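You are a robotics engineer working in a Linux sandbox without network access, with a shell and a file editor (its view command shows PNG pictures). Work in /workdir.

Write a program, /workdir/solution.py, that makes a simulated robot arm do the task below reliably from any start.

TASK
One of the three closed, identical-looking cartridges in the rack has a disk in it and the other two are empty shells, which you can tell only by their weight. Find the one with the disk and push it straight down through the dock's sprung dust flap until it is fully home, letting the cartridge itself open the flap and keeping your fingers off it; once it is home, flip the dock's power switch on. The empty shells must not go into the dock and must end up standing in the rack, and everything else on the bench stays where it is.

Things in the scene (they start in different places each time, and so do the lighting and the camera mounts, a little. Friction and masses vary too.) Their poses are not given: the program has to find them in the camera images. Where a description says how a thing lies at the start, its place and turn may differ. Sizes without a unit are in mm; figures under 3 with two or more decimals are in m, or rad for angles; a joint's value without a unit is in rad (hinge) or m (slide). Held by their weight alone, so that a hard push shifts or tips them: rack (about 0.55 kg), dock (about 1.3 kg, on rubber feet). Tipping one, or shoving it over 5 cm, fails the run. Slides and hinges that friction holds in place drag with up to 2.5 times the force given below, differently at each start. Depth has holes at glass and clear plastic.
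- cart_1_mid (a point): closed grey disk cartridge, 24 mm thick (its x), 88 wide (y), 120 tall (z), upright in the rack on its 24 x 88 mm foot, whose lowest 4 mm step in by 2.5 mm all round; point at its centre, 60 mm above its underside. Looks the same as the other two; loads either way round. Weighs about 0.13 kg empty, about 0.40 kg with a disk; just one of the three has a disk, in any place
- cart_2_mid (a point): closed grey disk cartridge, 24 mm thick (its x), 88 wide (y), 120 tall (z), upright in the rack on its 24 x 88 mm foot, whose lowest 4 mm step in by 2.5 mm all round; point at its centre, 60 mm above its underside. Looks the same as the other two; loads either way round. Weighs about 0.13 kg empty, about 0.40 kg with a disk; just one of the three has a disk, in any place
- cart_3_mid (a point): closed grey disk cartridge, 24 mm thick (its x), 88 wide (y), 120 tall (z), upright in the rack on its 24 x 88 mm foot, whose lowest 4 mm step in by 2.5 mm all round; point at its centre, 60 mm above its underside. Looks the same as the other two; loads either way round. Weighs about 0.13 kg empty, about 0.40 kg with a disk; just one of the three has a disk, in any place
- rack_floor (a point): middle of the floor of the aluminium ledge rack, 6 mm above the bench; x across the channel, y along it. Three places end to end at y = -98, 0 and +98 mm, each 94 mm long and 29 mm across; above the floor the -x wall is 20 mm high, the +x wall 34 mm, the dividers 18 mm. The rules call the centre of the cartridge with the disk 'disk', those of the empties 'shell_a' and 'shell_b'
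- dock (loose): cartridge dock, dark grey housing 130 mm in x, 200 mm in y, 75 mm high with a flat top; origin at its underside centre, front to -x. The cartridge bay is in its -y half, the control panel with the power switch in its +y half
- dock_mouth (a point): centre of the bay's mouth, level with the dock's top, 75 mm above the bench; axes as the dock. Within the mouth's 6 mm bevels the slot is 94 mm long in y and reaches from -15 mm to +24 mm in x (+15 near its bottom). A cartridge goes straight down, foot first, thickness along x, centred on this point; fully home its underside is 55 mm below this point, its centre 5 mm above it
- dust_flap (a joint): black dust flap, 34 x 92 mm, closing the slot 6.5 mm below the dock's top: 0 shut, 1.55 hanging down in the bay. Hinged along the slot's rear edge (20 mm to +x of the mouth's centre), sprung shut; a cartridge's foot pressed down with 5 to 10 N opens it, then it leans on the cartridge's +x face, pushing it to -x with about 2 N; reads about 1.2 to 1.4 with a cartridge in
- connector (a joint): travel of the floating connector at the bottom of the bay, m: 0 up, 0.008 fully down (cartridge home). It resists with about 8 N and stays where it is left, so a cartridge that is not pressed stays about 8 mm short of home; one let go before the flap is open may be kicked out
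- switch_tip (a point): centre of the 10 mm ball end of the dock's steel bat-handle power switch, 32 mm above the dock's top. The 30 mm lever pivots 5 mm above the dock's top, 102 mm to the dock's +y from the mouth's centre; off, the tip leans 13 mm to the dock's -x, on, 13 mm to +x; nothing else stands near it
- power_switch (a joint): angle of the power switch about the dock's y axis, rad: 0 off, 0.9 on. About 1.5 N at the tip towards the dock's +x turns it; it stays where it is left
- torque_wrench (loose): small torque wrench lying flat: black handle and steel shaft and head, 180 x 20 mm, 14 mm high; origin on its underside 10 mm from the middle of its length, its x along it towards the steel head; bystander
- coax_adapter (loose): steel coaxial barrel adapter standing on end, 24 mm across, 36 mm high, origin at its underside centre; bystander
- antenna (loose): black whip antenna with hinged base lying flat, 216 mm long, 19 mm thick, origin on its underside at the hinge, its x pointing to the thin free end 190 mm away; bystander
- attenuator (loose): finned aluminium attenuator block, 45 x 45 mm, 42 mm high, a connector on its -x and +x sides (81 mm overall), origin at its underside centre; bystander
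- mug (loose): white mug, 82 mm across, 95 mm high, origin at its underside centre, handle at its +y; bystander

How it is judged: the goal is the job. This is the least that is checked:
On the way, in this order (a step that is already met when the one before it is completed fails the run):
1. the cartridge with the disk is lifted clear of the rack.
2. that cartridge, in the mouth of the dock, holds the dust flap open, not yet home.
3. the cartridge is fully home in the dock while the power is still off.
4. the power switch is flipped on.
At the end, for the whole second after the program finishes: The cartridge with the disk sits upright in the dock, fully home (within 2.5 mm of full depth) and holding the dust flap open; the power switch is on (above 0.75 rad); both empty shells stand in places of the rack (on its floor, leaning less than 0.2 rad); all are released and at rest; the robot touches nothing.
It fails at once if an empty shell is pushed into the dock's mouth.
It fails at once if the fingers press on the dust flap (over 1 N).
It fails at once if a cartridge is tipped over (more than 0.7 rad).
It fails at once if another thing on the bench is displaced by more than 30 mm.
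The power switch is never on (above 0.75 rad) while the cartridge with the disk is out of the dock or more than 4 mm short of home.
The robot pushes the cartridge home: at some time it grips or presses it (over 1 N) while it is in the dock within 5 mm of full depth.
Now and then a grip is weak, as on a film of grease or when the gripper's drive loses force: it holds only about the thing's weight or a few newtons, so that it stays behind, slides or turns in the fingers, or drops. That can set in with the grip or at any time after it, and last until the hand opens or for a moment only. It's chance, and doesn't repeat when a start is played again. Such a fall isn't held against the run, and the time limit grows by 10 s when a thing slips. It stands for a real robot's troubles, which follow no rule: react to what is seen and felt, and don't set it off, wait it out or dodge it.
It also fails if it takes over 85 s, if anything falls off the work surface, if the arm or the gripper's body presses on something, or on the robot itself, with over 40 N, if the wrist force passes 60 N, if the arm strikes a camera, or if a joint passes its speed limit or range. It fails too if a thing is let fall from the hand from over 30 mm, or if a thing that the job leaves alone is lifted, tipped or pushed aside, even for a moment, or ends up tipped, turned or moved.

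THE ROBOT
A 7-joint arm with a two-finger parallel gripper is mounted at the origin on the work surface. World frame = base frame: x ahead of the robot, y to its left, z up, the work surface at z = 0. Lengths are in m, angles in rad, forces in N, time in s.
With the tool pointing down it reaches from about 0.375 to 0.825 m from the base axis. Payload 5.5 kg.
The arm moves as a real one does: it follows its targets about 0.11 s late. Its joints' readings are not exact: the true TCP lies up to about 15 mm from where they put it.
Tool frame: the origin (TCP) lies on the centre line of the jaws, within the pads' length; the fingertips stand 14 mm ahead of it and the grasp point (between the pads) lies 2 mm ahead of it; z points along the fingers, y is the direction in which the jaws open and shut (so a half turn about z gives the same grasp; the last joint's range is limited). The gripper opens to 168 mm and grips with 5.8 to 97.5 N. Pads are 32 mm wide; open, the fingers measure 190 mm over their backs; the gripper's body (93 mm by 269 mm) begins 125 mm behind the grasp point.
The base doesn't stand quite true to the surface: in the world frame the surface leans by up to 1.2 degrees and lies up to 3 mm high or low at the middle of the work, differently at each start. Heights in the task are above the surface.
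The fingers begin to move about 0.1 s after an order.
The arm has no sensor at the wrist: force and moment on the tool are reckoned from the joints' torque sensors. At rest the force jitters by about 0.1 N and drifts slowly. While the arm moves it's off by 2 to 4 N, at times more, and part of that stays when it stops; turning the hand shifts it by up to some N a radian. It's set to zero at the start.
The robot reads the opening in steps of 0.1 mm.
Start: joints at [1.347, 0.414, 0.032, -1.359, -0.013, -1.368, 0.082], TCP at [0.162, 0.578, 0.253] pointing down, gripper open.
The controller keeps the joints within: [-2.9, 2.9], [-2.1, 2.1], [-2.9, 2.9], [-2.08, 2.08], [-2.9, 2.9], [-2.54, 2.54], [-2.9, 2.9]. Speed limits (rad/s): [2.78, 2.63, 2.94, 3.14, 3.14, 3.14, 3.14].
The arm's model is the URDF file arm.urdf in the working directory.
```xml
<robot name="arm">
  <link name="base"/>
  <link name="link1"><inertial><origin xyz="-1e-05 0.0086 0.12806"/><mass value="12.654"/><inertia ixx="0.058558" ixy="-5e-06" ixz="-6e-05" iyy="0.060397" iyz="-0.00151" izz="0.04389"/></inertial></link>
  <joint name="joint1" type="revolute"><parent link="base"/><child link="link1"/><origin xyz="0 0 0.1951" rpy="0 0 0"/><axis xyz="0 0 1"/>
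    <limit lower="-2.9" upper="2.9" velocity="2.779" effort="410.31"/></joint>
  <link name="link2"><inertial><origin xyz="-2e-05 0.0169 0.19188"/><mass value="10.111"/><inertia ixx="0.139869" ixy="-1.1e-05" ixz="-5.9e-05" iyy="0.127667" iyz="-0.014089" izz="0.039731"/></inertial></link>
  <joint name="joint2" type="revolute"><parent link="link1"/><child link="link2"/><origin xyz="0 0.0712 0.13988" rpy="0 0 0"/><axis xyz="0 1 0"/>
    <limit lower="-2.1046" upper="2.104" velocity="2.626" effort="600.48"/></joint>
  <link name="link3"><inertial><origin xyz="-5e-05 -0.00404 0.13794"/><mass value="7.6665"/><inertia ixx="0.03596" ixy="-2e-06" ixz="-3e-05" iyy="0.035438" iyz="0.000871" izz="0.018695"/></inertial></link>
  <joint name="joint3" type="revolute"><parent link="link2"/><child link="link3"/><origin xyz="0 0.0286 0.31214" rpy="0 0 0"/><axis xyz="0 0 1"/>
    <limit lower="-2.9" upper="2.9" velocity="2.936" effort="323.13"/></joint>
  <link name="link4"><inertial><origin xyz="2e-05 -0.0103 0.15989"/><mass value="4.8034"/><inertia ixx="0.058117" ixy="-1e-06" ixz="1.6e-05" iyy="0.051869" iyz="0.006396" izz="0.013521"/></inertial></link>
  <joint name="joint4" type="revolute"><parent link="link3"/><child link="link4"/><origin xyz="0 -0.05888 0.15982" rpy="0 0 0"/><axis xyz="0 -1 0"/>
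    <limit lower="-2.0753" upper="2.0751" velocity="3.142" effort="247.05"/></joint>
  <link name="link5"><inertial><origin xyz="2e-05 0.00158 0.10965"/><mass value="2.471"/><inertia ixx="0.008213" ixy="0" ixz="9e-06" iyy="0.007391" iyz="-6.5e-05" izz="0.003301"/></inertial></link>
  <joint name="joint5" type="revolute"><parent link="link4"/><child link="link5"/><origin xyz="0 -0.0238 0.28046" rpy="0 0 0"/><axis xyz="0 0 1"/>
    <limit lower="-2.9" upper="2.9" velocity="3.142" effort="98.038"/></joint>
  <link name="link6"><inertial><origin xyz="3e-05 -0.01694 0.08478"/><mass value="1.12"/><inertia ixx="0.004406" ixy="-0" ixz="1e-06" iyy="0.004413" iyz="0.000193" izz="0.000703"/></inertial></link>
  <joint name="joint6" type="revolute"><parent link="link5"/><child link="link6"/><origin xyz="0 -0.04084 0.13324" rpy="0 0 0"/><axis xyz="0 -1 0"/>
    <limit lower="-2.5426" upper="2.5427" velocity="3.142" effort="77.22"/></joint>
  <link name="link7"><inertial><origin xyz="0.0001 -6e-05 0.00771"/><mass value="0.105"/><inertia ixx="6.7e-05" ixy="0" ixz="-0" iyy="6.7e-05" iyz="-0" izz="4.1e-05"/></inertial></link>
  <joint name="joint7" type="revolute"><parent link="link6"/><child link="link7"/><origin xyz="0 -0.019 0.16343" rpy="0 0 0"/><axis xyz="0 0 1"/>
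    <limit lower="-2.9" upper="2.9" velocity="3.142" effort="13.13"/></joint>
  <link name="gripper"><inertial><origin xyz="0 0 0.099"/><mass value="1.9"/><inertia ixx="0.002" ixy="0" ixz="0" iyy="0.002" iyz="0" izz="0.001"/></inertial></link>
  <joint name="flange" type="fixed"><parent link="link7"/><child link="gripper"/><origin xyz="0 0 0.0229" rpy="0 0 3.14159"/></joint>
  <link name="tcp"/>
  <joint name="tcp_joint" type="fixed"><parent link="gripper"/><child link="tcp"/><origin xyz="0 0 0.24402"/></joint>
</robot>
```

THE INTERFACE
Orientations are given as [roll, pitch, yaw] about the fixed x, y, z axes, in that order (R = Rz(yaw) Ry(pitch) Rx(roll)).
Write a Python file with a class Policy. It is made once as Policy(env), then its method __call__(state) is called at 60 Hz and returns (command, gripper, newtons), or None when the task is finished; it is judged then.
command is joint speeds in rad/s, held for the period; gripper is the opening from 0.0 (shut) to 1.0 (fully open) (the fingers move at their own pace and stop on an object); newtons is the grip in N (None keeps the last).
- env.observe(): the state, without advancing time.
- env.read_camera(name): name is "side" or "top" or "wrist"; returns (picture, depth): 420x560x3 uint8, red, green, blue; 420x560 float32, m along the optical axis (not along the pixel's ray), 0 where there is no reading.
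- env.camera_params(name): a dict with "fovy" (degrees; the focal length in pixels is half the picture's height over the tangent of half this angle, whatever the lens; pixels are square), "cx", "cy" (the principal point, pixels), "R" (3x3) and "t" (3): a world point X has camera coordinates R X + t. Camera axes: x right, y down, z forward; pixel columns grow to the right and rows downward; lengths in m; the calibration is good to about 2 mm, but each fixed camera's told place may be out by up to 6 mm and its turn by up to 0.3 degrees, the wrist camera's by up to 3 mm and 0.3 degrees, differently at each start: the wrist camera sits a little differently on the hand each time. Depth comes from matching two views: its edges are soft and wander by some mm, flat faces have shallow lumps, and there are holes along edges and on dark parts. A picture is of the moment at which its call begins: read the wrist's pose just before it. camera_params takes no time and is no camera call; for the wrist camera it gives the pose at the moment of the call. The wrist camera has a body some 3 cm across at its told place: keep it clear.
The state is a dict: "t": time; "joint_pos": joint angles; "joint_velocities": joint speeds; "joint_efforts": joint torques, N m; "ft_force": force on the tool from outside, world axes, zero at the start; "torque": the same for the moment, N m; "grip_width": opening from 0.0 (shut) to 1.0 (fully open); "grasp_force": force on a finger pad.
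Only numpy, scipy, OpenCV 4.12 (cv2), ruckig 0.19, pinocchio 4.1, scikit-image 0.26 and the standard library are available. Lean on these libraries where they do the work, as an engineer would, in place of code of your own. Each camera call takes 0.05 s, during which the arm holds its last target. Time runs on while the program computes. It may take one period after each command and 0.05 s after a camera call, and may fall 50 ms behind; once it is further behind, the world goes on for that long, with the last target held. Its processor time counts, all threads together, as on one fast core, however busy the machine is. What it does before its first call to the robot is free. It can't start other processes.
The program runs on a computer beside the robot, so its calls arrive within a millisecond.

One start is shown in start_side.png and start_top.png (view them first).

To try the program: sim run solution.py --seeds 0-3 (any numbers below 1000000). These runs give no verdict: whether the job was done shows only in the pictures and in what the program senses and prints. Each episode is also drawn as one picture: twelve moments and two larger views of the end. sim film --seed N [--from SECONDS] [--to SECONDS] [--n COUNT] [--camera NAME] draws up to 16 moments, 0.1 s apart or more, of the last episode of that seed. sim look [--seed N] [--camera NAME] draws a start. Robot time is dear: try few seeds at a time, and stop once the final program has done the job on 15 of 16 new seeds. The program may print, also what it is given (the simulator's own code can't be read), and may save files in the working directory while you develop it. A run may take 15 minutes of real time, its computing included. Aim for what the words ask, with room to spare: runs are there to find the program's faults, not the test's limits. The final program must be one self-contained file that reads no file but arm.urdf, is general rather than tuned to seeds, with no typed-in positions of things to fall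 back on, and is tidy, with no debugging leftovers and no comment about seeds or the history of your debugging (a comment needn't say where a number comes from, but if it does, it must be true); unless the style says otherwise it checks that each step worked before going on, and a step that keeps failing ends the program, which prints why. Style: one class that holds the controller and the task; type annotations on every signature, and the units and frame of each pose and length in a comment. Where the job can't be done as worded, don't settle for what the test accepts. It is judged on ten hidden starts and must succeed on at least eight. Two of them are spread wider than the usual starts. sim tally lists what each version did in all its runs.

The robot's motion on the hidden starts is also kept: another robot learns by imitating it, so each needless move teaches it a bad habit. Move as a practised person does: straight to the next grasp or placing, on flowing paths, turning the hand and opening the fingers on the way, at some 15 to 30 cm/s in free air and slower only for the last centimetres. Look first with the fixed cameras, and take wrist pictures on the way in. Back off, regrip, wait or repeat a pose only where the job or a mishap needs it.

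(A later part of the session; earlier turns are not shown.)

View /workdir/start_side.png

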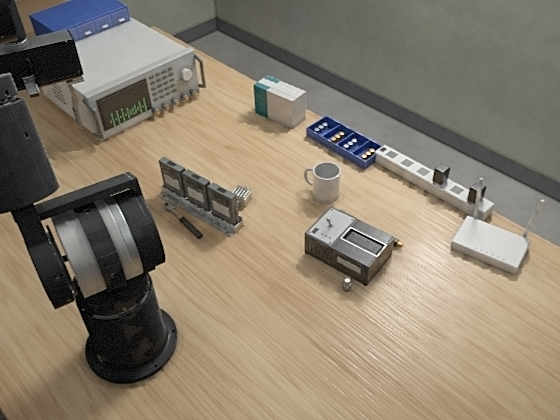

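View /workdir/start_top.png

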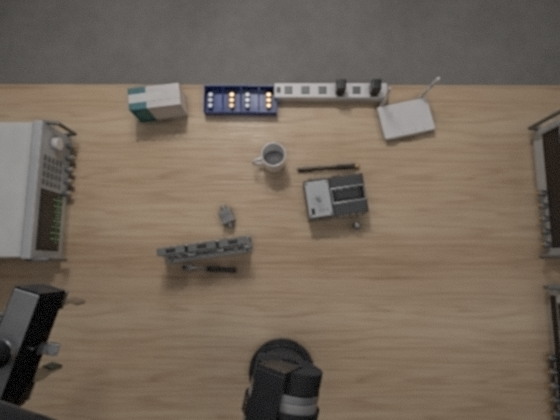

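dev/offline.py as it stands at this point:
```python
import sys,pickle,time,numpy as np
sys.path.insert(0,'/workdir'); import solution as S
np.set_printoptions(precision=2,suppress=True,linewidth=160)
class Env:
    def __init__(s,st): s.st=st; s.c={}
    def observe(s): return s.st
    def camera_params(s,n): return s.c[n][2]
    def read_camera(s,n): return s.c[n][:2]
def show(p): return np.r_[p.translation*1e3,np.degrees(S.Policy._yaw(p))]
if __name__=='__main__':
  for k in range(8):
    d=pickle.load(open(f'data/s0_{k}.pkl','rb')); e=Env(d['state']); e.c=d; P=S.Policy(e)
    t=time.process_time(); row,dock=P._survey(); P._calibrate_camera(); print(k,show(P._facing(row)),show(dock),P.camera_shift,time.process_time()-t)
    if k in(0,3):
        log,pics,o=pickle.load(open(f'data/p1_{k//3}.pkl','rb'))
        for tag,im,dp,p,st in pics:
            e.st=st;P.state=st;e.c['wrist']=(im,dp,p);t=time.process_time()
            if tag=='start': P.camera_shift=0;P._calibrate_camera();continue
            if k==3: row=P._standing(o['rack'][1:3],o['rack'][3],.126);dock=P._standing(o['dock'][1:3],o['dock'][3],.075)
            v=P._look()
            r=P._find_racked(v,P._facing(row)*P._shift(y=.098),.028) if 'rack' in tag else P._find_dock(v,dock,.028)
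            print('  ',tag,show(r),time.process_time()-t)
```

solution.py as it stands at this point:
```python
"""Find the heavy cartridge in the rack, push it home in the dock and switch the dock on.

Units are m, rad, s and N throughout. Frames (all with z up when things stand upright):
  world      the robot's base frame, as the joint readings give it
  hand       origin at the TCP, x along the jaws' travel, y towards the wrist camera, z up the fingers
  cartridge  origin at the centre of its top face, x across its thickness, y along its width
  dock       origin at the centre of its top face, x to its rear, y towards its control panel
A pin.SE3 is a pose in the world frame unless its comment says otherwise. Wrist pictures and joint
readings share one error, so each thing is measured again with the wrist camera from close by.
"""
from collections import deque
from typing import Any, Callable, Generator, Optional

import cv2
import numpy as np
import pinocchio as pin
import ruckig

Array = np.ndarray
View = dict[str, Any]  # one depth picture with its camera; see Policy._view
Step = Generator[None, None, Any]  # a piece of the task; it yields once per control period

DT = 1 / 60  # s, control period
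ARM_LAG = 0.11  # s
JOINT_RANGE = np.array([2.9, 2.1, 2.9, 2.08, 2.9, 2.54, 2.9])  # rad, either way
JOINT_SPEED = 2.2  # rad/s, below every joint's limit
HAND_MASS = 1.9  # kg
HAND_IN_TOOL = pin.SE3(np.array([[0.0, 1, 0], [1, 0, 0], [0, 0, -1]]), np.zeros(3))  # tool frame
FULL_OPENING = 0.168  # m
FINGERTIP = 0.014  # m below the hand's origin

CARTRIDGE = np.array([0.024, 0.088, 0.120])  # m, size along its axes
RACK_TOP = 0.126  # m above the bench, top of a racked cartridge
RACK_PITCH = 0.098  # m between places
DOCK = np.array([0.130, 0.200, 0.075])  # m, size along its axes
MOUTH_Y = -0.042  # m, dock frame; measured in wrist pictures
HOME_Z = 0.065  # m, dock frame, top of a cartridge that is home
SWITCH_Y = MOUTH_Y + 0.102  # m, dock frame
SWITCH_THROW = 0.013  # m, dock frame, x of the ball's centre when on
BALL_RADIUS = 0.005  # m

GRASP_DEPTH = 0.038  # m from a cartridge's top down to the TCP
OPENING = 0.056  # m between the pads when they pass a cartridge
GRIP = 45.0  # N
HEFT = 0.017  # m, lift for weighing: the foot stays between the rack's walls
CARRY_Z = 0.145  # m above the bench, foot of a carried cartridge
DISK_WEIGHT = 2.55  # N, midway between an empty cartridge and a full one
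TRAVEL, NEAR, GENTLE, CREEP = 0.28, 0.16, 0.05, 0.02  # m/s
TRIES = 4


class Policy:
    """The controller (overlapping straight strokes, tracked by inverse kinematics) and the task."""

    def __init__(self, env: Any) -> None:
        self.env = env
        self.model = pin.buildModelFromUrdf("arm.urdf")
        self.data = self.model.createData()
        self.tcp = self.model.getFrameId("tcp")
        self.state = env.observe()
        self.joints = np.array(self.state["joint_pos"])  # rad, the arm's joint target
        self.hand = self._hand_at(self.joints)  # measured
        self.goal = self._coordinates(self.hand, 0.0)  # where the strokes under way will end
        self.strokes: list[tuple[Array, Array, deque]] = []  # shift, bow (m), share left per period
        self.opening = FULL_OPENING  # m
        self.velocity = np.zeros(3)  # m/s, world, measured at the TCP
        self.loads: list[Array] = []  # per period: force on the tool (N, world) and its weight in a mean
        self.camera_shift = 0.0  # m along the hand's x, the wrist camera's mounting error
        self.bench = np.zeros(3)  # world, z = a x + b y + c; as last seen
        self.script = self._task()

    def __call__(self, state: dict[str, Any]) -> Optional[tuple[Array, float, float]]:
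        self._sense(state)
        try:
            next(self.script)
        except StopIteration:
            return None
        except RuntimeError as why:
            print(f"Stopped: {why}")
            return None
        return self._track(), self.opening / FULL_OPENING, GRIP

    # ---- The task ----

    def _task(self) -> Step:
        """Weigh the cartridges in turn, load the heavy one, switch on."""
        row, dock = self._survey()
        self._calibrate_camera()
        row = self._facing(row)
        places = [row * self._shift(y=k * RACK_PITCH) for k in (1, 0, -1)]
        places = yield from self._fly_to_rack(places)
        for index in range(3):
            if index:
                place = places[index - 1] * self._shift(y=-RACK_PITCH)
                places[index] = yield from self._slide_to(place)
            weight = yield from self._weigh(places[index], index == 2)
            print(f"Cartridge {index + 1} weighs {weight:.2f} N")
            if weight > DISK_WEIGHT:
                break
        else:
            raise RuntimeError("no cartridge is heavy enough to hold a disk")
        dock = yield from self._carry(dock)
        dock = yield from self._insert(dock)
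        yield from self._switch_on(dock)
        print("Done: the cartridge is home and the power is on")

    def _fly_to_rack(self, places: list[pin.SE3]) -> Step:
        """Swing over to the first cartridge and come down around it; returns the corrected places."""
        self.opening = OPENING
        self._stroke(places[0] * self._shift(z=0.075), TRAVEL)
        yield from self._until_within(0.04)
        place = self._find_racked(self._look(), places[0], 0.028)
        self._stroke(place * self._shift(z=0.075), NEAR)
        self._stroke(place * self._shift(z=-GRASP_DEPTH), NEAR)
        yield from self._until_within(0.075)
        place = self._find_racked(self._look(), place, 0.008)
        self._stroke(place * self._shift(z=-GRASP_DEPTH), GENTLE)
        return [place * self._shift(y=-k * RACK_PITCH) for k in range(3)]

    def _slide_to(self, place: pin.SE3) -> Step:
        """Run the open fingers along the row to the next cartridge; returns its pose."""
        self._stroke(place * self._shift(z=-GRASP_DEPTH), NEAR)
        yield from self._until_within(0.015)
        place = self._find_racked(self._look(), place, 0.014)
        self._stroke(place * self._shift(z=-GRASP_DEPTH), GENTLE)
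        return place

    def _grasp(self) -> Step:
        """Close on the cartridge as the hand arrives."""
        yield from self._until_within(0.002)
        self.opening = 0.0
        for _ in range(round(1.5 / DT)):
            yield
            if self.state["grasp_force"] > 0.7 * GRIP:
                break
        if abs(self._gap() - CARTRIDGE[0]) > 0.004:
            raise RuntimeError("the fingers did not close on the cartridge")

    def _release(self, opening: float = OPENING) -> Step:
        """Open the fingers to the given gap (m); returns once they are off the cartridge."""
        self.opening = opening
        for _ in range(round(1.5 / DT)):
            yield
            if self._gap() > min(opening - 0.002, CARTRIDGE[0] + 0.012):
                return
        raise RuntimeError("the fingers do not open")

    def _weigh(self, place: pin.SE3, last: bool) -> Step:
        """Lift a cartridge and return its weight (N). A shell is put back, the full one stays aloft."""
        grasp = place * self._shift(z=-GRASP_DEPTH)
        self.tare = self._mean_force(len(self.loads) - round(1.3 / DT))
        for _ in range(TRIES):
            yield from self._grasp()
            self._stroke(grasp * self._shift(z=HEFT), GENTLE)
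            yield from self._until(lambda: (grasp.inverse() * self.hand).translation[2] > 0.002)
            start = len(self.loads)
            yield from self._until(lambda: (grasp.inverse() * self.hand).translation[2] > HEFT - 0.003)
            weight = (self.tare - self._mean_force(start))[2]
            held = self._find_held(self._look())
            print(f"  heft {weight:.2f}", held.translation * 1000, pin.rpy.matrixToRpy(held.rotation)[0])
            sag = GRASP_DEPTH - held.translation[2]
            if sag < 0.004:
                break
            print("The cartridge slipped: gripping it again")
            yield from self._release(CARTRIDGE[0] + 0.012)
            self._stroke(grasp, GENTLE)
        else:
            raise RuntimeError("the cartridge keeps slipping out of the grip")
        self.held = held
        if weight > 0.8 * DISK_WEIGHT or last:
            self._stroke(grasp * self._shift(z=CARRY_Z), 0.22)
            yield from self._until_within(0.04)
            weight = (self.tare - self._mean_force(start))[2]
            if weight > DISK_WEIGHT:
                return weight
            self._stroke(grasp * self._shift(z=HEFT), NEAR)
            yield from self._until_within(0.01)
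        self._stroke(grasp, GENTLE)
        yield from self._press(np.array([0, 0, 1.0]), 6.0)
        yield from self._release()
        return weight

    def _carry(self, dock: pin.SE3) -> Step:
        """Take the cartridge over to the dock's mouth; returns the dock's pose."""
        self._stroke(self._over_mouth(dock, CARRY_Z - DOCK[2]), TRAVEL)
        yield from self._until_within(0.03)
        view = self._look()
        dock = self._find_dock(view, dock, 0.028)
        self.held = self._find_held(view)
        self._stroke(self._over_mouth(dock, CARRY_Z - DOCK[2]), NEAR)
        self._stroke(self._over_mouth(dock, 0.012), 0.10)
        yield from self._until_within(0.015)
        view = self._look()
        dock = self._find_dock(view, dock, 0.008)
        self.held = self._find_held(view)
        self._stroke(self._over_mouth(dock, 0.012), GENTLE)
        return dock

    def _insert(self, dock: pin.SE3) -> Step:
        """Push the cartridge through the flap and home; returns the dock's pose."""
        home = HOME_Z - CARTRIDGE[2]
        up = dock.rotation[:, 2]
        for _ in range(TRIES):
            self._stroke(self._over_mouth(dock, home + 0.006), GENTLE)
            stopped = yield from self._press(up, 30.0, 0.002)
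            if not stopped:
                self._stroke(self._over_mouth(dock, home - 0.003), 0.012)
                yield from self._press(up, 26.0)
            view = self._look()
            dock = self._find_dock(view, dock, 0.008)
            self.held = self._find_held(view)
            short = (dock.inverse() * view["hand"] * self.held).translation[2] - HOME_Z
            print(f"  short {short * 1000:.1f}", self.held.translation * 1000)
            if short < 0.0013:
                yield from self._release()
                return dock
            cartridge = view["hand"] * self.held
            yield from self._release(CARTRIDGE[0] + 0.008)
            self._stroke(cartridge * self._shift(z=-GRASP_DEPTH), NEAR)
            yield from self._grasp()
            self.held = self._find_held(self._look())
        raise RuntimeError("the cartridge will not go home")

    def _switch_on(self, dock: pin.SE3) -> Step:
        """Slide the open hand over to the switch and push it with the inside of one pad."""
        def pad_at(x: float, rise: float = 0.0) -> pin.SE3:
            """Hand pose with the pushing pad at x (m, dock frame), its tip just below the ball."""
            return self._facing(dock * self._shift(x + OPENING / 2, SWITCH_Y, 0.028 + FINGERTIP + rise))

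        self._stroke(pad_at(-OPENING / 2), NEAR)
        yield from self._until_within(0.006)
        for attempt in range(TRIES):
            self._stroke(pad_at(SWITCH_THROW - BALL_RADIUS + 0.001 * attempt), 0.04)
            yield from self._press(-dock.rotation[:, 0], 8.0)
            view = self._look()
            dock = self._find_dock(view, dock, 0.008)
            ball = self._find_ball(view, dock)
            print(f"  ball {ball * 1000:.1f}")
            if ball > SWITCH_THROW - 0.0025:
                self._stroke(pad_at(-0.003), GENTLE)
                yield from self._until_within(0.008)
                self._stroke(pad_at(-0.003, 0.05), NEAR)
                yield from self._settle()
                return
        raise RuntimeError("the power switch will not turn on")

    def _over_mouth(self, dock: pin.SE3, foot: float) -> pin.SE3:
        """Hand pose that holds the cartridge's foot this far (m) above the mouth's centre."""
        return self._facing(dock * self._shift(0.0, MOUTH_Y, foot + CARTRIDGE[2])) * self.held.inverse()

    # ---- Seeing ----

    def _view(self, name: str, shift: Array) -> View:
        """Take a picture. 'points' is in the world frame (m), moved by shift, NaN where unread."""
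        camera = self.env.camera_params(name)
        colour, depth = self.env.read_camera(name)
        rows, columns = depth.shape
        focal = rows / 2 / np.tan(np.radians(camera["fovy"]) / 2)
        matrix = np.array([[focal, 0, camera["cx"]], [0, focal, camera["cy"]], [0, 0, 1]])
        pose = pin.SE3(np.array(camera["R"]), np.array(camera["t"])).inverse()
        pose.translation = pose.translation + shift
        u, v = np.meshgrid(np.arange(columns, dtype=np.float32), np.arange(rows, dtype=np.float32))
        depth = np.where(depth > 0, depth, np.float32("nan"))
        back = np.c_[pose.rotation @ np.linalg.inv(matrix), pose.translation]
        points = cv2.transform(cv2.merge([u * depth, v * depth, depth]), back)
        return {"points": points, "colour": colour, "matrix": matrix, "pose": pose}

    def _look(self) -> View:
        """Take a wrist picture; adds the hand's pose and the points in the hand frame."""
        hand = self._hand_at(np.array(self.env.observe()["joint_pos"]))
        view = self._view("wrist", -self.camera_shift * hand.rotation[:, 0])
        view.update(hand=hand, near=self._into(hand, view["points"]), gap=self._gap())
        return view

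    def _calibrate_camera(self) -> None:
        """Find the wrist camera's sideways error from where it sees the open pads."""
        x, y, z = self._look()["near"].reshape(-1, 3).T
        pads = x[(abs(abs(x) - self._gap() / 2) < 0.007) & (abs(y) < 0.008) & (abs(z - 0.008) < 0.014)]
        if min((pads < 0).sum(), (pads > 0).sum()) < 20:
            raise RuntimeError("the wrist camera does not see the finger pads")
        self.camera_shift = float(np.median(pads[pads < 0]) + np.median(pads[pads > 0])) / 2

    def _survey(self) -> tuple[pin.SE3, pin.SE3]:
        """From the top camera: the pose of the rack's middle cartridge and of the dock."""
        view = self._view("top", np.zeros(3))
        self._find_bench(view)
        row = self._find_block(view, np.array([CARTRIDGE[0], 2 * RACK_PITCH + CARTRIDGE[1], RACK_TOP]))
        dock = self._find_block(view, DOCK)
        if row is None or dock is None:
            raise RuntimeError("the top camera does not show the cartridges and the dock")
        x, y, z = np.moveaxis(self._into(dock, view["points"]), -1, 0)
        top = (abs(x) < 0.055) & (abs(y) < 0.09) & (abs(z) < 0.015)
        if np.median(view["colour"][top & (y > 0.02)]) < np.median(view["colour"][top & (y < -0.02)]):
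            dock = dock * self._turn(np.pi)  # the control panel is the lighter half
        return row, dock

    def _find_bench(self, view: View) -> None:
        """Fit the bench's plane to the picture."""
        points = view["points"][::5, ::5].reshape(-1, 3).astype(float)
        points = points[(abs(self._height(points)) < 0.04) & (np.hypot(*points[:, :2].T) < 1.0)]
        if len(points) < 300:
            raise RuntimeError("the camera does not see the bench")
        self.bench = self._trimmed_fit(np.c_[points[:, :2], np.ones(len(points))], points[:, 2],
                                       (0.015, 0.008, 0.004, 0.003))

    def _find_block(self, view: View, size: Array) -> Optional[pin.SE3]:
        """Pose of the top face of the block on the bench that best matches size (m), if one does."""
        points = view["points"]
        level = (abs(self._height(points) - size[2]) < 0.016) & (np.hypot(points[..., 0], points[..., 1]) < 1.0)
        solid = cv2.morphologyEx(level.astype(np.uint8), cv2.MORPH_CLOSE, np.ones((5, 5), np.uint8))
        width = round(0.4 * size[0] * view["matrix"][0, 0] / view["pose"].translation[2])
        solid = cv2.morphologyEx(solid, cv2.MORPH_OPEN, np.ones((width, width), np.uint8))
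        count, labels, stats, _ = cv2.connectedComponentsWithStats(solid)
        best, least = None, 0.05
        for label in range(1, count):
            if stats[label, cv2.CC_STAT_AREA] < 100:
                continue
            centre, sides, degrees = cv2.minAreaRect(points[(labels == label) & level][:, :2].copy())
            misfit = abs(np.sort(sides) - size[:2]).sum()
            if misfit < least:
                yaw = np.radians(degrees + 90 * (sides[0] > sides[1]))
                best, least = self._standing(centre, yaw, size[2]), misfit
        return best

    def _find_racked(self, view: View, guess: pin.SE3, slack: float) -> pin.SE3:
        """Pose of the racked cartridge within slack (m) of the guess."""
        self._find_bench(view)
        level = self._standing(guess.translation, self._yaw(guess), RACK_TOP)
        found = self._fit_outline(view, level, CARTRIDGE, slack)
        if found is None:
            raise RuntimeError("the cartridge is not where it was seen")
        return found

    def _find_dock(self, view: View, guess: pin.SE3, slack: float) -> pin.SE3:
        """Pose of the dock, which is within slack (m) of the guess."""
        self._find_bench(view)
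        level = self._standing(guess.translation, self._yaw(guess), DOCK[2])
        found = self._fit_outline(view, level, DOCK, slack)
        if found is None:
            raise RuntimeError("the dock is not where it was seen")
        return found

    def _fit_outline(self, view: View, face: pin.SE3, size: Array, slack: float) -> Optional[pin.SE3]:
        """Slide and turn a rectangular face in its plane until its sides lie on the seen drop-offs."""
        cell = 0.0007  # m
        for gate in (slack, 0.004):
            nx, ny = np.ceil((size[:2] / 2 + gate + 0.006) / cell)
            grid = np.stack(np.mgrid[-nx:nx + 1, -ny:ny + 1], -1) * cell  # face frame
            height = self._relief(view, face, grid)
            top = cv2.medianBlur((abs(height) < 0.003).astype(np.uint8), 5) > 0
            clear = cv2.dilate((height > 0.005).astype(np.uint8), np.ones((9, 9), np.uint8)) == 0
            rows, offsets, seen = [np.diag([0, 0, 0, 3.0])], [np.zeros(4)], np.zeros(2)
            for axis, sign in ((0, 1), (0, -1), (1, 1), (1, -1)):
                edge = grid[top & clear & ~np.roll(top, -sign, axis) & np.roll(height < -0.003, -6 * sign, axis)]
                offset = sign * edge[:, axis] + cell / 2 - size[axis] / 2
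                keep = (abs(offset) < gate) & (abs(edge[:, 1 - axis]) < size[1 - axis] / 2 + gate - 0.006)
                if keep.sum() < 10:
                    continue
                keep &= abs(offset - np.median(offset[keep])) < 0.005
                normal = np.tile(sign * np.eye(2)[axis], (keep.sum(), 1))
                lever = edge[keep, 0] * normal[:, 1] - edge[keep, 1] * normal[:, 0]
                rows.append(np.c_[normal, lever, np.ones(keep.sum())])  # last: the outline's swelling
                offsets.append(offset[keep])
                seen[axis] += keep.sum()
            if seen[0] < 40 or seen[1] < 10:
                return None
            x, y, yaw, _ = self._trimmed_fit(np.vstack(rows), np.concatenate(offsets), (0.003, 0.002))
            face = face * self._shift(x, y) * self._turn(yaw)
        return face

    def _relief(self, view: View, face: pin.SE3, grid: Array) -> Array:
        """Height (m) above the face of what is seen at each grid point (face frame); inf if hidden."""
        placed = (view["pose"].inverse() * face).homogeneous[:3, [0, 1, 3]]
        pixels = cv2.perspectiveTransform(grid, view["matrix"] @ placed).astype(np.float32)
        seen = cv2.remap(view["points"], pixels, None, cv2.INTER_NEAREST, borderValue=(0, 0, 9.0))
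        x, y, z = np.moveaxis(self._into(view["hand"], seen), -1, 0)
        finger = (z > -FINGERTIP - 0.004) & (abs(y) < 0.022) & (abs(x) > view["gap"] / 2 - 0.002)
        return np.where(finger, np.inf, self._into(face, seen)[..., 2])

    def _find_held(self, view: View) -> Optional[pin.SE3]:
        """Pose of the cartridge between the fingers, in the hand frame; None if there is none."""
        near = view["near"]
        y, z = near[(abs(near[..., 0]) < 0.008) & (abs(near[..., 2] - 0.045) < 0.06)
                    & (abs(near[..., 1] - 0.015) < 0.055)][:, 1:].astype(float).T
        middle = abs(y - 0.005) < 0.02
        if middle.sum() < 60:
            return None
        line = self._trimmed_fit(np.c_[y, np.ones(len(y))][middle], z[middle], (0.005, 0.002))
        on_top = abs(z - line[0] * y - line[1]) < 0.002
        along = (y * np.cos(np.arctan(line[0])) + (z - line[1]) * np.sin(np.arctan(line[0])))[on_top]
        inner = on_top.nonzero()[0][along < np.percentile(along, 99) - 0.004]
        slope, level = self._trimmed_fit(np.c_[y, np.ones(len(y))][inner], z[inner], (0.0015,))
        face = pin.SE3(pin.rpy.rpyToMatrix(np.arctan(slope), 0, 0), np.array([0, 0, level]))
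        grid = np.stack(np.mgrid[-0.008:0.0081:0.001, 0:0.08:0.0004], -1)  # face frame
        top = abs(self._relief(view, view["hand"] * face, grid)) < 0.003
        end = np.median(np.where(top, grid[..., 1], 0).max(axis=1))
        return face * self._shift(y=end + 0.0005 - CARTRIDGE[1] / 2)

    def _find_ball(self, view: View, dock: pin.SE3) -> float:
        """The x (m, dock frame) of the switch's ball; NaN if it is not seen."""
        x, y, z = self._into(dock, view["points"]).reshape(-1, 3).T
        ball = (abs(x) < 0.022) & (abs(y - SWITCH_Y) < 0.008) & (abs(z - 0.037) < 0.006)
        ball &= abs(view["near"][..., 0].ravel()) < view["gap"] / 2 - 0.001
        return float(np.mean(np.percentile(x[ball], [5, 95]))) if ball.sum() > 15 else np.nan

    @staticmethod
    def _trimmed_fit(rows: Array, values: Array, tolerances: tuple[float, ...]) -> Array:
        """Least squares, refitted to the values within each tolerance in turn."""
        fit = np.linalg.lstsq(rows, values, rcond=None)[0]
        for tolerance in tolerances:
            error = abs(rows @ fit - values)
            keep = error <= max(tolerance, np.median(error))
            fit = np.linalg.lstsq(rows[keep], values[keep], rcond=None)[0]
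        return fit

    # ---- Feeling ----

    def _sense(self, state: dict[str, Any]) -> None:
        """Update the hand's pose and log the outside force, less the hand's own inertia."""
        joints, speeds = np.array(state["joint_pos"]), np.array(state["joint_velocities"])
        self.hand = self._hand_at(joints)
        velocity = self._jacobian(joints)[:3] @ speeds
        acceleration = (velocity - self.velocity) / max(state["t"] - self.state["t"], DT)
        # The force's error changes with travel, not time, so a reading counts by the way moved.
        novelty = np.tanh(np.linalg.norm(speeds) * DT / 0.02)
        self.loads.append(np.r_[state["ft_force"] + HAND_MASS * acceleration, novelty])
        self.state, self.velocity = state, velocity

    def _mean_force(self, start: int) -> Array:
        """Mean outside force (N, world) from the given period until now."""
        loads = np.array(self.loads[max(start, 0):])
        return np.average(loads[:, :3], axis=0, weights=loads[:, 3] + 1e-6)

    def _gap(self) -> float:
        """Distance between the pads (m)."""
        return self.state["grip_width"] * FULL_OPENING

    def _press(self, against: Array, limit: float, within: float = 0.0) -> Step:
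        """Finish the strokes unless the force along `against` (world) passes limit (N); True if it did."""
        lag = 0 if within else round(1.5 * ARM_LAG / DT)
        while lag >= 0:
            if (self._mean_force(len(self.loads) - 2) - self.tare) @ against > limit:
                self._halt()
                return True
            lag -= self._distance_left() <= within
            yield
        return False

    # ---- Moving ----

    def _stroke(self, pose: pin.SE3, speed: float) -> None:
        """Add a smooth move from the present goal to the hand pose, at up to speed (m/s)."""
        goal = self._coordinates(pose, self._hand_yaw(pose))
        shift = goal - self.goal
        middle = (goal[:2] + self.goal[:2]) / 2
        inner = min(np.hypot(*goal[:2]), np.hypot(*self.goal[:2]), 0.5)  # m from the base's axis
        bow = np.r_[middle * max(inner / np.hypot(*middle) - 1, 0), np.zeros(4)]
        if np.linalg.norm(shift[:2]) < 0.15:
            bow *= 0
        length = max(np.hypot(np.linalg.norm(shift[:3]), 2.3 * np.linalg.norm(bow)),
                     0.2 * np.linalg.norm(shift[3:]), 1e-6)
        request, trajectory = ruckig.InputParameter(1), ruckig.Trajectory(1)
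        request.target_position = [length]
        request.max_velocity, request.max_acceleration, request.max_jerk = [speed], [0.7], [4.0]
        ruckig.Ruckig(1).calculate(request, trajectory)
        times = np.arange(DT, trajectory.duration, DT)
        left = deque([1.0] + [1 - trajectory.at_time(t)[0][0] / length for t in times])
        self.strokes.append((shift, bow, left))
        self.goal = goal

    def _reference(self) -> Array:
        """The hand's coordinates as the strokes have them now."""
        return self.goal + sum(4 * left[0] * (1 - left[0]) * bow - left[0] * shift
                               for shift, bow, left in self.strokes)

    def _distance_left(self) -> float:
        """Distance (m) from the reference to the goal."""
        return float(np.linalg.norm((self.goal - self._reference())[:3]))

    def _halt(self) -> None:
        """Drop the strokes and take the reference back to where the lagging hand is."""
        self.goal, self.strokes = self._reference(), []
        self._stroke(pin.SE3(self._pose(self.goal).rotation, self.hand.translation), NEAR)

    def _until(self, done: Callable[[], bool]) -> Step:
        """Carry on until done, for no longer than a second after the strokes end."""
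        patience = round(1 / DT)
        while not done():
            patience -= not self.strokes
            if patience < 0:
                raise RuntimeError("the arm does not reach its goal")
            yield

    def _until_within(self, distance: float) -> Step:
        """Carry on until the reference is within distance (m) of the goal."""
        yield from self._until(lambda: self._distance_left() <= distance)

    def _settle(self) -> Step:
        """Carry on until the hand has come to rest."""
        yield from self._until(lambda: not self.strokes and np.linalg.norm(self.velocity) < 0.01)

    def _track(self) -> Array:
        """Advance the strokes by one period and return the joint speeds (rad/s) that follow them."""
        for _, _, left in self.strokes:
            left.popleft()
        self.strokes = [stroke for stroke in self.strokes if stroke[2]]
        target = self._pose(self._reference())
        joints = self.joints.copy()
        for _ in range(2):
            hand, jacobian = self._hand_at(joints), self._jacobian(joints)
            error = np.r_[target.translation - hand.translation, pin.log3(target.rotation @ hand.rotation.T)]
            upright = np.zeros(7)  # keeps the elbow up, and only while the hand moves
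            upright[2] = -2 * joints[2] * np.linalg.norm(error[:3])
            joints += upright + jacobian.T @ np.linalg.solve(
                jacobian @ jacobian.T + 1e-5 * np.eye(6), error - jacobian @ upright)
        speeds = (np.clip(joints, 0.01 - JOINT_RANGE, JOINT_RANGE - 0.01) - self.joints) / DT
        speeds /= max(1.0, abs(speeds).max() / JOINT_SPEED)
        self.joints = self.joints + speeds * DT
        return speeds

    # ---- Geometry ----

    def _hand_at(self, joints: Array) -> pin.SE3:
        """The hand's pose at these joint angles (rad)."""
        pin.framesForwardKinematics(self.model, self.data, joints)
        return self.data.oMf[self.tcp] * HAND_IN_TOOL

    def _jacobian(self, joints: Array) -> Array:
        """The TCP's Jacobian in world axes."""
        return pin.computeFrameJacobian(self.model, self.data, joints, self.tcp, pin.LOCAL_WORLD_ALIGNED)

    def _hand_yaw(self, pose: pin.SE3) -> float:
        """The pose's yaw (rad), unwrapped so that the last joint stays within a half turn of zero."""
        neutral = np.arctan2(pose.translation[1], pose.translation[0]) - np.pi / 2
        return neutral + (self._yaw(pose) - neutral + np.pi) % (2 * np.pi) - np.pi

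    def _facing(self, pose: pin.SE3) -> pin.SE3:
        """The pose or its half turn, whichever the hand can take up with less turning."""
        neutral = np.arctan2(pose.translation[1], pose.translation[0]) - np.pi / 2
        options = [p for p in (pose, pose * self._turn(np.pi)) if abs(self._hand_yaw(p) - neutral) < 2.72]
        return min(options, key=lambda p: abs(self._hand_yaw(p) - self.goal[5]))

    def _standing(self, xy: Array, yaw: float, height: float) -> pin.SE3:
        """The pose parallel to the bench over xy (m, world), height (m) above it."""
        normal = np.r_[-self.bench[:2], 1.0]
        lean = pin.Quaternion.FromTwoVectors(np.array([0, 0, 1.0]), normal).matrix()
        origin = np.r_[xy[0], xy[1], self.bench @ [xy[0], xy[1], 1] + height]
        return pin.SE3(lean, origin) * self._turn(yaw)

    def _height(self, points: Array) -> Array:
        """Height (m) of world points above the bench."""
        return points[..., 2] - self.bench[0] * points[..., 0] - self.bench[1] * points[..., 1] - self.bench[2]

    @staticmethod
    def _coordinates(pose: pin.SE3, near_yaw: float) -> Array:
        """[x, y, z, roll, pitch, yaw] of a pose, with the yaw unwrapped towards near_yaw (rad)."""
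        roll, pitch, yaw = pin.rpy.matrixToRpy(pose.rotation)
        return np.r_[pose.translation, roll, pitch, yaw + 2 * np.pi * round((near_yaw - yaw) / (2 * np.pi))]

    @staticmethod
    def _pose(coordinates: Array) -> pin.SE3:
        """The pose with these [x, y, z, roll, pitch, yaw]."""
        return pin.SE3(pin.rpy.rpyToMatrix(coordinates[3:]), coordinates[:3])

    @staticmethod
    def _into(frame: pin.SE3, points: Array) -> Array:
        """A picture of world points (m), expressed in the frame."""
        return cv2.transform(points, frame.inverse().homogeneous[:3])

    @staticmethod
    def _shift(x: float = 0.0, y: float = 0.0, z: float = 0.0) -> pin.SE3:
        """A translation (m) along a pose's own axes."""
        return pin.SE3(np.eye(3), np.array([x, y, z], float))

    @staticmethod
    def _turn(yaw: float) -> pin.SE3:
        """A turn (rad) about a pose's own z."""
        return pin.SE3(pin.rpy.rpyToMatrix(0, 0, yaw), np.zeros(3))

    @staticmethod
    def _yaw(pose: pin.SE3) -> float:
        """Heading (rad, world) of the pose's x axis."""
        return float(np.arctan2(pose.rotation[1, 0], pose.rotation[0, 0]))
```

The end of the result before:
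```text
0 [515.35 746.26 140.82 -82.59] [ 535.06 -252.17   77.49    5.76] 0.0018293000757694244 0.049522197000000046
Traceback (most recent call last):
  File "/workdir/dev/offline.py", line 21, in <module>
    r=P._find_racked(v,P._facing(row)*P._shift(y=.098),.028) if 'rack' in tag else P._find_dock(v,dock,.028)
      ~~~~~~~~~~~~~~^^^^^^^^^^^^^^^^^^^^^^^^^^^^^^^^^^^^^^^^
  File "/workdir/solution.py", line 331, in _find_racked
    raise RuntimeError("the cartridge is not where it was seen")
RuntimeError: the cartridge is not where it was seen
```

```bash
cd /workdir; python3 - <<'E'
s=open('solution.py').read()
s=s.replace('''        level = (abs(self._height(points) - size[2]) < 0.016) & (np.hypot(points[..., 0], points[..., 1]) < 1.0)
''','''        rise = self._height(points) - size[2]
        level = (abs(rise) < 0.016) & (np.hypot(points[..., 0], points[..., 1]) < 1.0)
        flank = cv2.dilate((rise > 0.025).astype(np.uint8), np.ones((9, 9), np.uint8))  # of taller things
''')
s=s.replace('''            if stats[label, cv2.CC_STAT_AREA] < 100:
''','''            if stats[label, cv2.CC_STAT_AREA] < 100 or flank[labels == label].mean() > 0.25:
''')
open('solution.py','w').write(s)
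E
python3 dev/offline.py
```

```text
Traceback (most recent call last):
  File "/workdir/dev/offline.py", line 13, in <module>
    t=time.process_time(); row,dock=P._survey(); P._calibrate_camera(); print(k,show(P._facing(row)),show(dock),P.camera_shift,time.process_time()-t)
                                    ~~~~~~~~~^^
  File "/workdir/solution.py", line 290, in _survey
    raise RuntimeError("the top camera does not show the cartridges and the dock")
RuntimeError: the top camera does not show the cartridges and the dock
```

```bash
cd /workdir; wc -l solution.py; cat > dev/t.py <<'E'
from offline import *
import cv2
ims=[]
for k in range(8):
    d=pickle.load(open(f'data/s0_{k}.pkl','rb')); e=Env(d['state']); e.c=d; P=S.Policy(e)
    v=P._view('top',np.zeros(3)); P._find_bench(v); print(P.bench*1e3)
    H=P._height(v['points'])
    for size in (np.array([.024,.284,.126]),S.DOCK):
        r=P._find_block(v,size); print(k,None if r is None else show(r))
    if k<4:
      h=cv2.applyColorMap(np.clip((np.nan_to_num(H)-.09)/.06*255,0,255).astype(np.uint8),cv2.COLORMAP_TURBO); h[np.isnan(H)]=0
      ims.append(cv2.resize(h[120:260,130:450],None,fx=3,fy=3,interpolation=0))
cv2.imwrite('pics/z.png',np.vstack([np.hstack(ims[:2]),np.hstack(ims[2:])]))
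E
python3 dev/t.py
```

View /workdir/pics/z.png

```text
585 solution.py
[-0.42 12.35  5.83]
0 None
0 [ 535.06 -252.17   77.49    5.76]
[ 19.89   2.19 -12.19]
1 [ 524.29 -306.62  123.57    3.23]
1 [558.48 250.    74.46 171.36]
[ 6.5 14.2 -1.8]
2 None
2 [ 467.2  -278.77   72.28  172.08]
[-17.83   4.05  10.2 ]
3 [ 599.2  -128.78  125.     14.61]
3 [473.23 155.17  77.39 176.54]
[-13.5   -3.61   7.59]
4 [527.3  331.52 125.27 165.69]
4 [ 535.27 -126.49   75.82  171.23]
[-13.33  -0.9   10.4 ]
5 [477.1  189.17 129.87 176.46]
5 [ 579.31 -122.     77.79  176.56]
[-0.31 17.43 -1.36]
6 [ 429.59 -177.74  121.41  172.25]
6 [601.69 241.18  77.66 164.96]
[12.99 15.44 -5.78]
7 None
7 [573.32 297.74  81.27  11.12]
```

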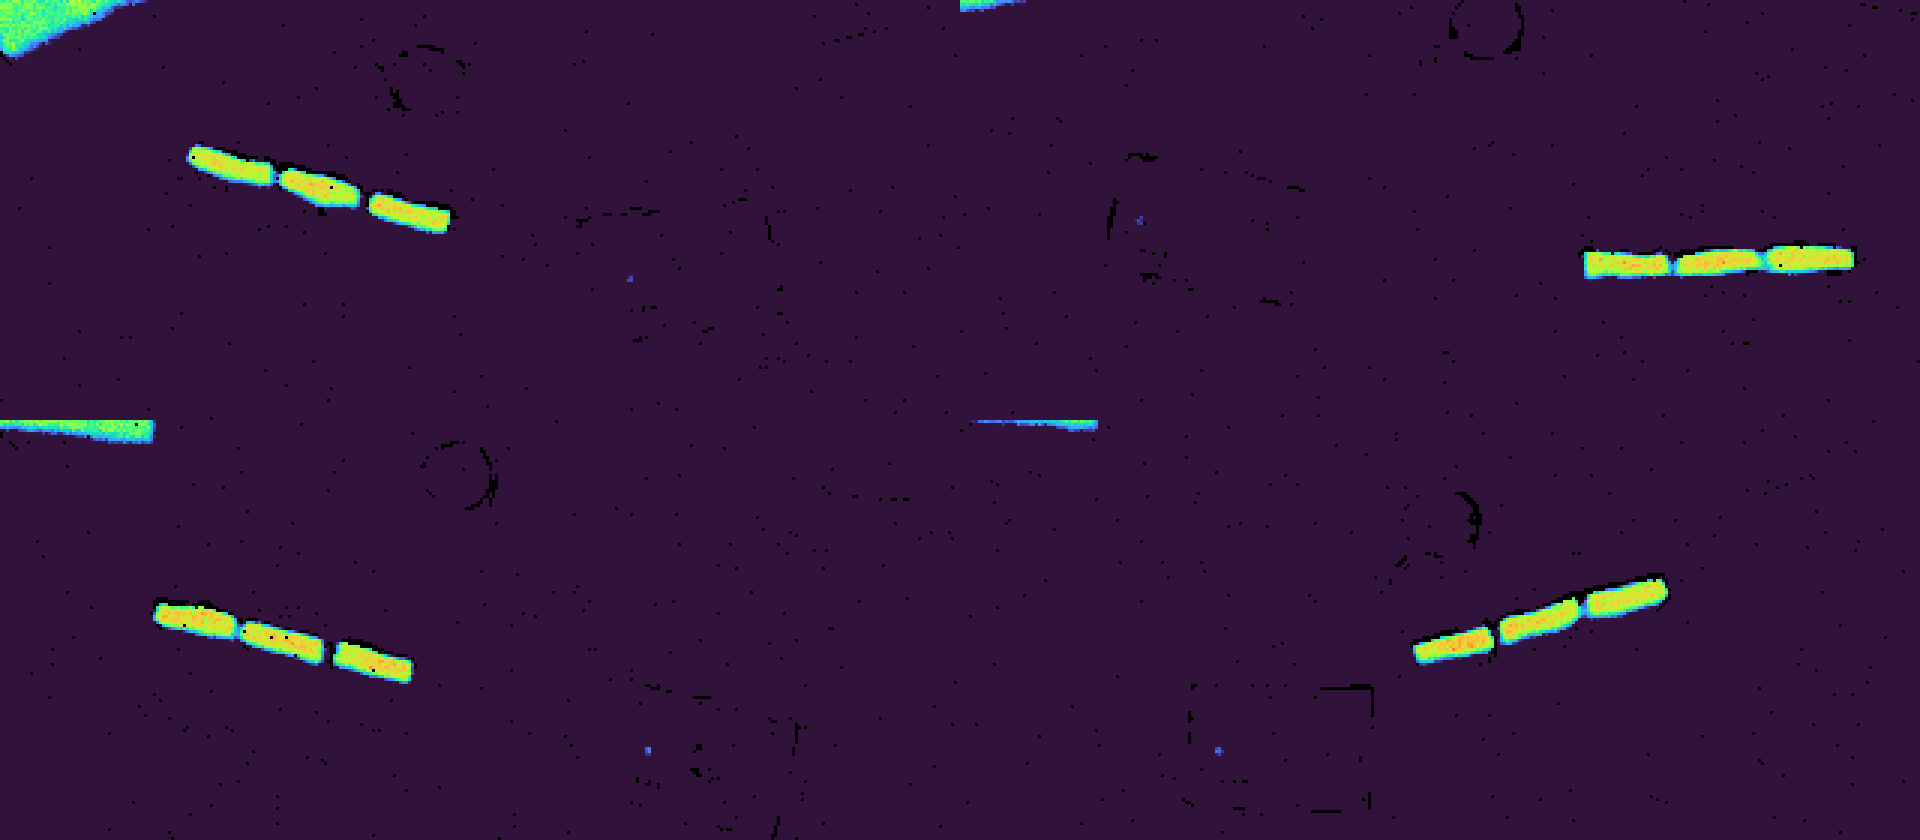

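```bash
cd /workdir; python3 - <<'E'
s=open('solution.py').read()
a=s.index('    def _find_block(');b=s.index('    def _find_racked(')
s=s[:a]+'''    def _find_block(self, view: View, size: Array) -> Optional[pin.SE3]:
        """Pose of the top face of the free-standing block within reach that has this size (m), if any."""
        cell, half = 0.005, 180  # m per cell of a plan of the bench; cells from its middle to its edge
        plan = self._standing(np.zeros(2), 0.0, size[2])
        grid = np.stack(np.mgrid[-half:half + 1, -half:half + 1][::-1], -1) * cell
        rise = self._relief(view, plan, grid)
        band = min(0.012, size[2] / 3)
        level = abs(rise) < band
        layers = np.dstack([level, (rise > -band) & (rise < 1)]).astype(np.float32)
        inner = np.round(size[:2] / cell).astype(int)
        outer = inner + 8
        best, face = 0.5, None
        for degrees in range(-90, 90, 4):
            turn = cv2.getRotationMatrix2D((half, half), degrees, 1.0)
            turned = cv2.warpAffine(layers, turn, rise.shape, flags=cv2.INTER_NEAREST)
            inside = cv2.boxFilter(turned, -1, inner, normalize=False)
            around = cv2.boxFilter(turned[..., 1], -1, outer, normalize=False) - inside[..., 1]
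            score = inside[..., 0] / inner.prod() - 1.5 * around / (outer.prod() - inner.prod())
            _, peak, _, where = cv2.minMaxLoc(score)
            if peak > best:
                best = peak
                face = plan * self._turn(np.radians(degrees)) * self._shift(*(np.array(where) - half) * cell)
        if face is None:
            return None
        points = self._into(plan.inverse() * face, np.dstack([grid, 0 * rise]))[level][:, :2]
        points = points[(abs(points) < size[:2] / 2 + 0.015).all(axis=1)]
        (xx, xy), (_, yy) = np.cov(points.T)
        return face * self._shift(*points.mean(axis=0)) * self._turn(-np.arctan2(2 * xy, yy - xx) / 2)

'''+s[b:]
s=s.replace('''        x, y, z = np.moveaxis(self._into(view["hand"], seen), -1, 0)
        finger = (z > -FINGERTIP - 0.004) & (abs(y) < 0.022) & (abs(x) > view["gap"] / 2 - 0.002)
''','''        x, y, z = np.moveaxis(self._into(view["hand"], seen), -1, 0)
        finger = (z > -FINGERTIP - 0.004) & (abs(y) < 0.022) & (abs(abs(x) - view["gap"] / 2 - 0.02) < 0.022)
''')
s=s.replace('''    def _view(self, name: str, shift: Array) -> View:
        """Take a picture. 'points' is in the world frame (m), moved by shift, NaN where unread."""
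        camera = self.env.camera_params(name)
''','''    def _view(self, name: str) -> View:
        """Take a picture. Its 'points' are in the world frame (m), NaN where there is no depth."""
        hand = self._hand_at(np.array(self.env.observe()["joint_pos"]))
        camera = self.env.camera_params(name)
''')
s=s.replace('''        pose.translation = pose.translation + shift
''','''        if name == "wrist":
            pose.translation = pose.translation - self.camera_shift * hand.rotation[:, 0]
''')
s=s.replace('''"matrix": matrix, "pose": pose}''','''"matrix": matrix, "pose": pose, "hand": hand, "gap": self._gap()}''')
a=s.index('    def _look(');b=s.index('    def _calibrate_camera(')
s=s[:a]+'''    def _look(self) -> View:
        """Take a wrist picture; 'near' holds its points in the hand frame (m)."""
        view = self._view("wrist")
        view["near"] = self._into(view["hand"], view["points"])
        return view

'''+s[b:]
s=s.replace('self._view("top", np.zeros(3))','self._view("top")')
open('solution.py','w').write(s)
E
python3 dev/offline.py
```

```text
0 [612.78 128.2  133.15 -15.35] [ 533.31 -250.38   77.51    7.62] 0.0018293000757694244 0.32090472300000006
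   rack26 [630.6  216.45 126.06 -15.3 ] 0.00985638099999997
   rack20 [630.91 216.64 126.33 -15.08] 0.008900341000000034
   rack16 [631.22 216.92 126.44 -15.55] 0.008082844000000033
   dock26 [ 521.03 -254.44   69.89    7.67] 0.015246326000000088
   dock19 [ 521.73 -254.34   70.23    7.86] 0.012003995000000045
   dock12 [ 522.18 -254.36   70.55    7.56] 0.016468818999999968
1 [ 521.96 -308.01  123.52    3.22] [555.94 247.16  74.4  -11.14] 0.0008401945233345032 0.30297431200000013
2 [579.33 173.91 130.43 -12.59] [ 466.23 -273.16   72.35  -15.07] 0.001690048724412918 0.29847176
3 [ 598.23 -134.74  124.99   14.4 ] [473.11 153.69  77.39  -2.74] -0.0010416805744171143 0.31067994099999985
   rack26 [570.43 -47.92 120.08  14.92] 0.010239266000000136
   rack20 [570.36 -47.71 120.3   14.72] 0.009837445999999916
   rack16 [570.25 -46.74 120.44  14.73] 0.009829806000000163
   dock26 [468.72 137.94  70.21  -3.01] 0.016710133999999988
   dock19 [469.03 138.14  70.58  -2.91] 0.015760528000000162
   dock12 [469.38 138.21  70.97  -2.69] 0.01685908200000008
4 [525.41 327.71 125.31 -13.95] [ 532.98 -124.79   75.85  -10.65] 0.000996612012386322 0.31041433399999985
5 [477.17 183.46 129.87  -3.41] [ 578.61 -122.52   77.8    -4.71] 0.0017045922577381134 0.2712935280000002
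6 [ 427.76 -183.03  121.32   -7.07] [597.67 237.01  77.59 -16.21] 0.001895453780889511 0.278555753
7 [ 623.84 -170.37  125.7    -8.84] [571.38 296.28  81.22   9.39] 0.00024484843015670776 0.275971948
/workdir/solution.py:331: RuntimeWarning: invalid value encountered in multiply
  points = self._into(plan.inverse() * face, np.dstack([grid, 0 * rise]))[level][:, :2]
```

```bash
cd /workdir; python3 - <<'E'
s=open('solution.py').read()
a=s.index('        points = self._into(plan.inverse() * face, np.dstack');b=s.index('    def _find_racked(')
s=s[:a]+'''        on_level = view["points"][abs(self._height(view["points"]) - size[2]) < band]
        for _ in range(2):
            points = self._into(face, on_level[None])[0, :, :2]
            points = points[(abs(points) < size[:2] / 2 + 0.015).all(axis=1)]
            (xx, xy), (_, yy) = np.cov(points.T)
            face = face * self._shift(*points.mean(axis=0)) * self._turn(-np.arctan2(2 * xy, yy - xx) / 2)
        return face

'''+s[b:]
s=s.replace('''        level = abs(rise) < band
        layers = np.dstack([level, (rise > -band) & (rise < 1)]).astype(np.float32)
''','''        layers = np.uint8([abs(rise) < band, (rise > -band) & (rise < 1)])  # level; level or taller
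''')
s=s.replace('''            turned = cv2.warpAffine(layers, turn, rise.shape, flags=cv2.INTER_NEAREST)
            inside = cv2.boxFilter(turned, -1, inner, normalize=False)
            around = cv2.boxFilter(turned[..., 1], -1, outer, normalize=False) - inside[..., 1]
            score = inside[..., 0] / inner.prod() - 1.5 * around / (outer.prod() - inner.prod())
''','''            level, solid = (cv2.warpAffine(layer, turn, rise.shape, flags=cv2.INTER_NEAREST) for layer in layers)
            around = (cv2.boxFilter(solid, cv2.CV_32F, outer, normalize=False)
                      - cv2.boxFilter(solid, cv2.CV_32F, inner, normalize=False))
            score = cv2.boxFilter(level, cv2.CV_32F, inner) - around * float(1.5 / (outer.prod() - inner.prod()))
''').replace('range(-90, 90, 4)','range(-90, 90, 5)')
open('solution.py','w').write(s)
E
python3 dev/offline.py | grep -v '^  '; sim run dev/logged.py --seeds 0-1
```

```text
0 [614.13 131.16 133.19 -15.48] [ 533.61 -250.46   77.51    6.76] 0.0018293000757694244 0.17099885400000003
1 [ 522.65 -305.24  123.54    3.13] [555.58 247.14  74.4  -11.27] 0.0008401945233345032 0.17821891499999998
2 [579.89 175.39 130.46 -12.66] [ 465.84 -273.58   72.34  -14.46] 0.001690048724412918 0.15808768800000006
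3 [ 598.21 -133.05  125.     14.54] [472.44 154.24  77.4   -2.23] -0.0010416805744171143 0.1575255579999999
4 [525.67 327.51 125.31 -13.87] [ 532.57 -125.6    75.85  -10.4 ] 0.000996612012386322 0.17454764500000008
5 [477.61 186.24 129.86  -3.5 ] [ 578.93 -122.09   77.79   -4.64] 0.0017045922577381134 0.1677400459999998
6 [ 428.34 -180.53  121.36   -6.89] [597.85 237.38  77.6  -16.92] 0.001895453780889511 0.16240378899999985
7 [ 624.41 -169.78  125.71   -8.96] [570.4  296.66  81.22   9.59] 0.00024484843015670776 0.12241326500000005
seed 0: ran (12.88 s)
  peaks (forces smoothed over 0.04 s; joint_speed as a share of its limit): {'wrist_N': 35.01, 'joint_speed': 0.22}
  printed:
      heft 4.64 [ 0.    1.3  38.68] -0.003871585875847024
    Cartridge 1 weighs 4.95 N
      short 0.7 [ 0.    1.3  38.75]
      ball -9.8
      ball -8.8
      ball -7.4
      ball -6.5
    Stopped: the power switch will not turn on
    log 0 t 11.4
seed 1: ran (16.7 s)
  peaks (forces smoothed over 0.04 s; joint_speed as a share of its limit): {'wrist_N': 44.27, 'joint_speed': 0.28}
  printed:
      heft 1.53 [ 0.    0.1  38.66] -0.002039493119027403
    Cartridge 1 weighs 1.53 N
      heft 3.60 [ 0.  -0.3 38. ] -0.0022327272537166582
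    Cartridge 2 weighs 3.59 N
      short 0.6 [ 0.   -0.3  38.04]
      ball 11.3
    Done: the cartridge is home and the power is on
    log 1 t 15.4
seed 0 drawn, picture: /workdir/pics/film_12_0.png
seed 1 drawn, picture: /workdir/pics/film_12_1.png
2 run
```

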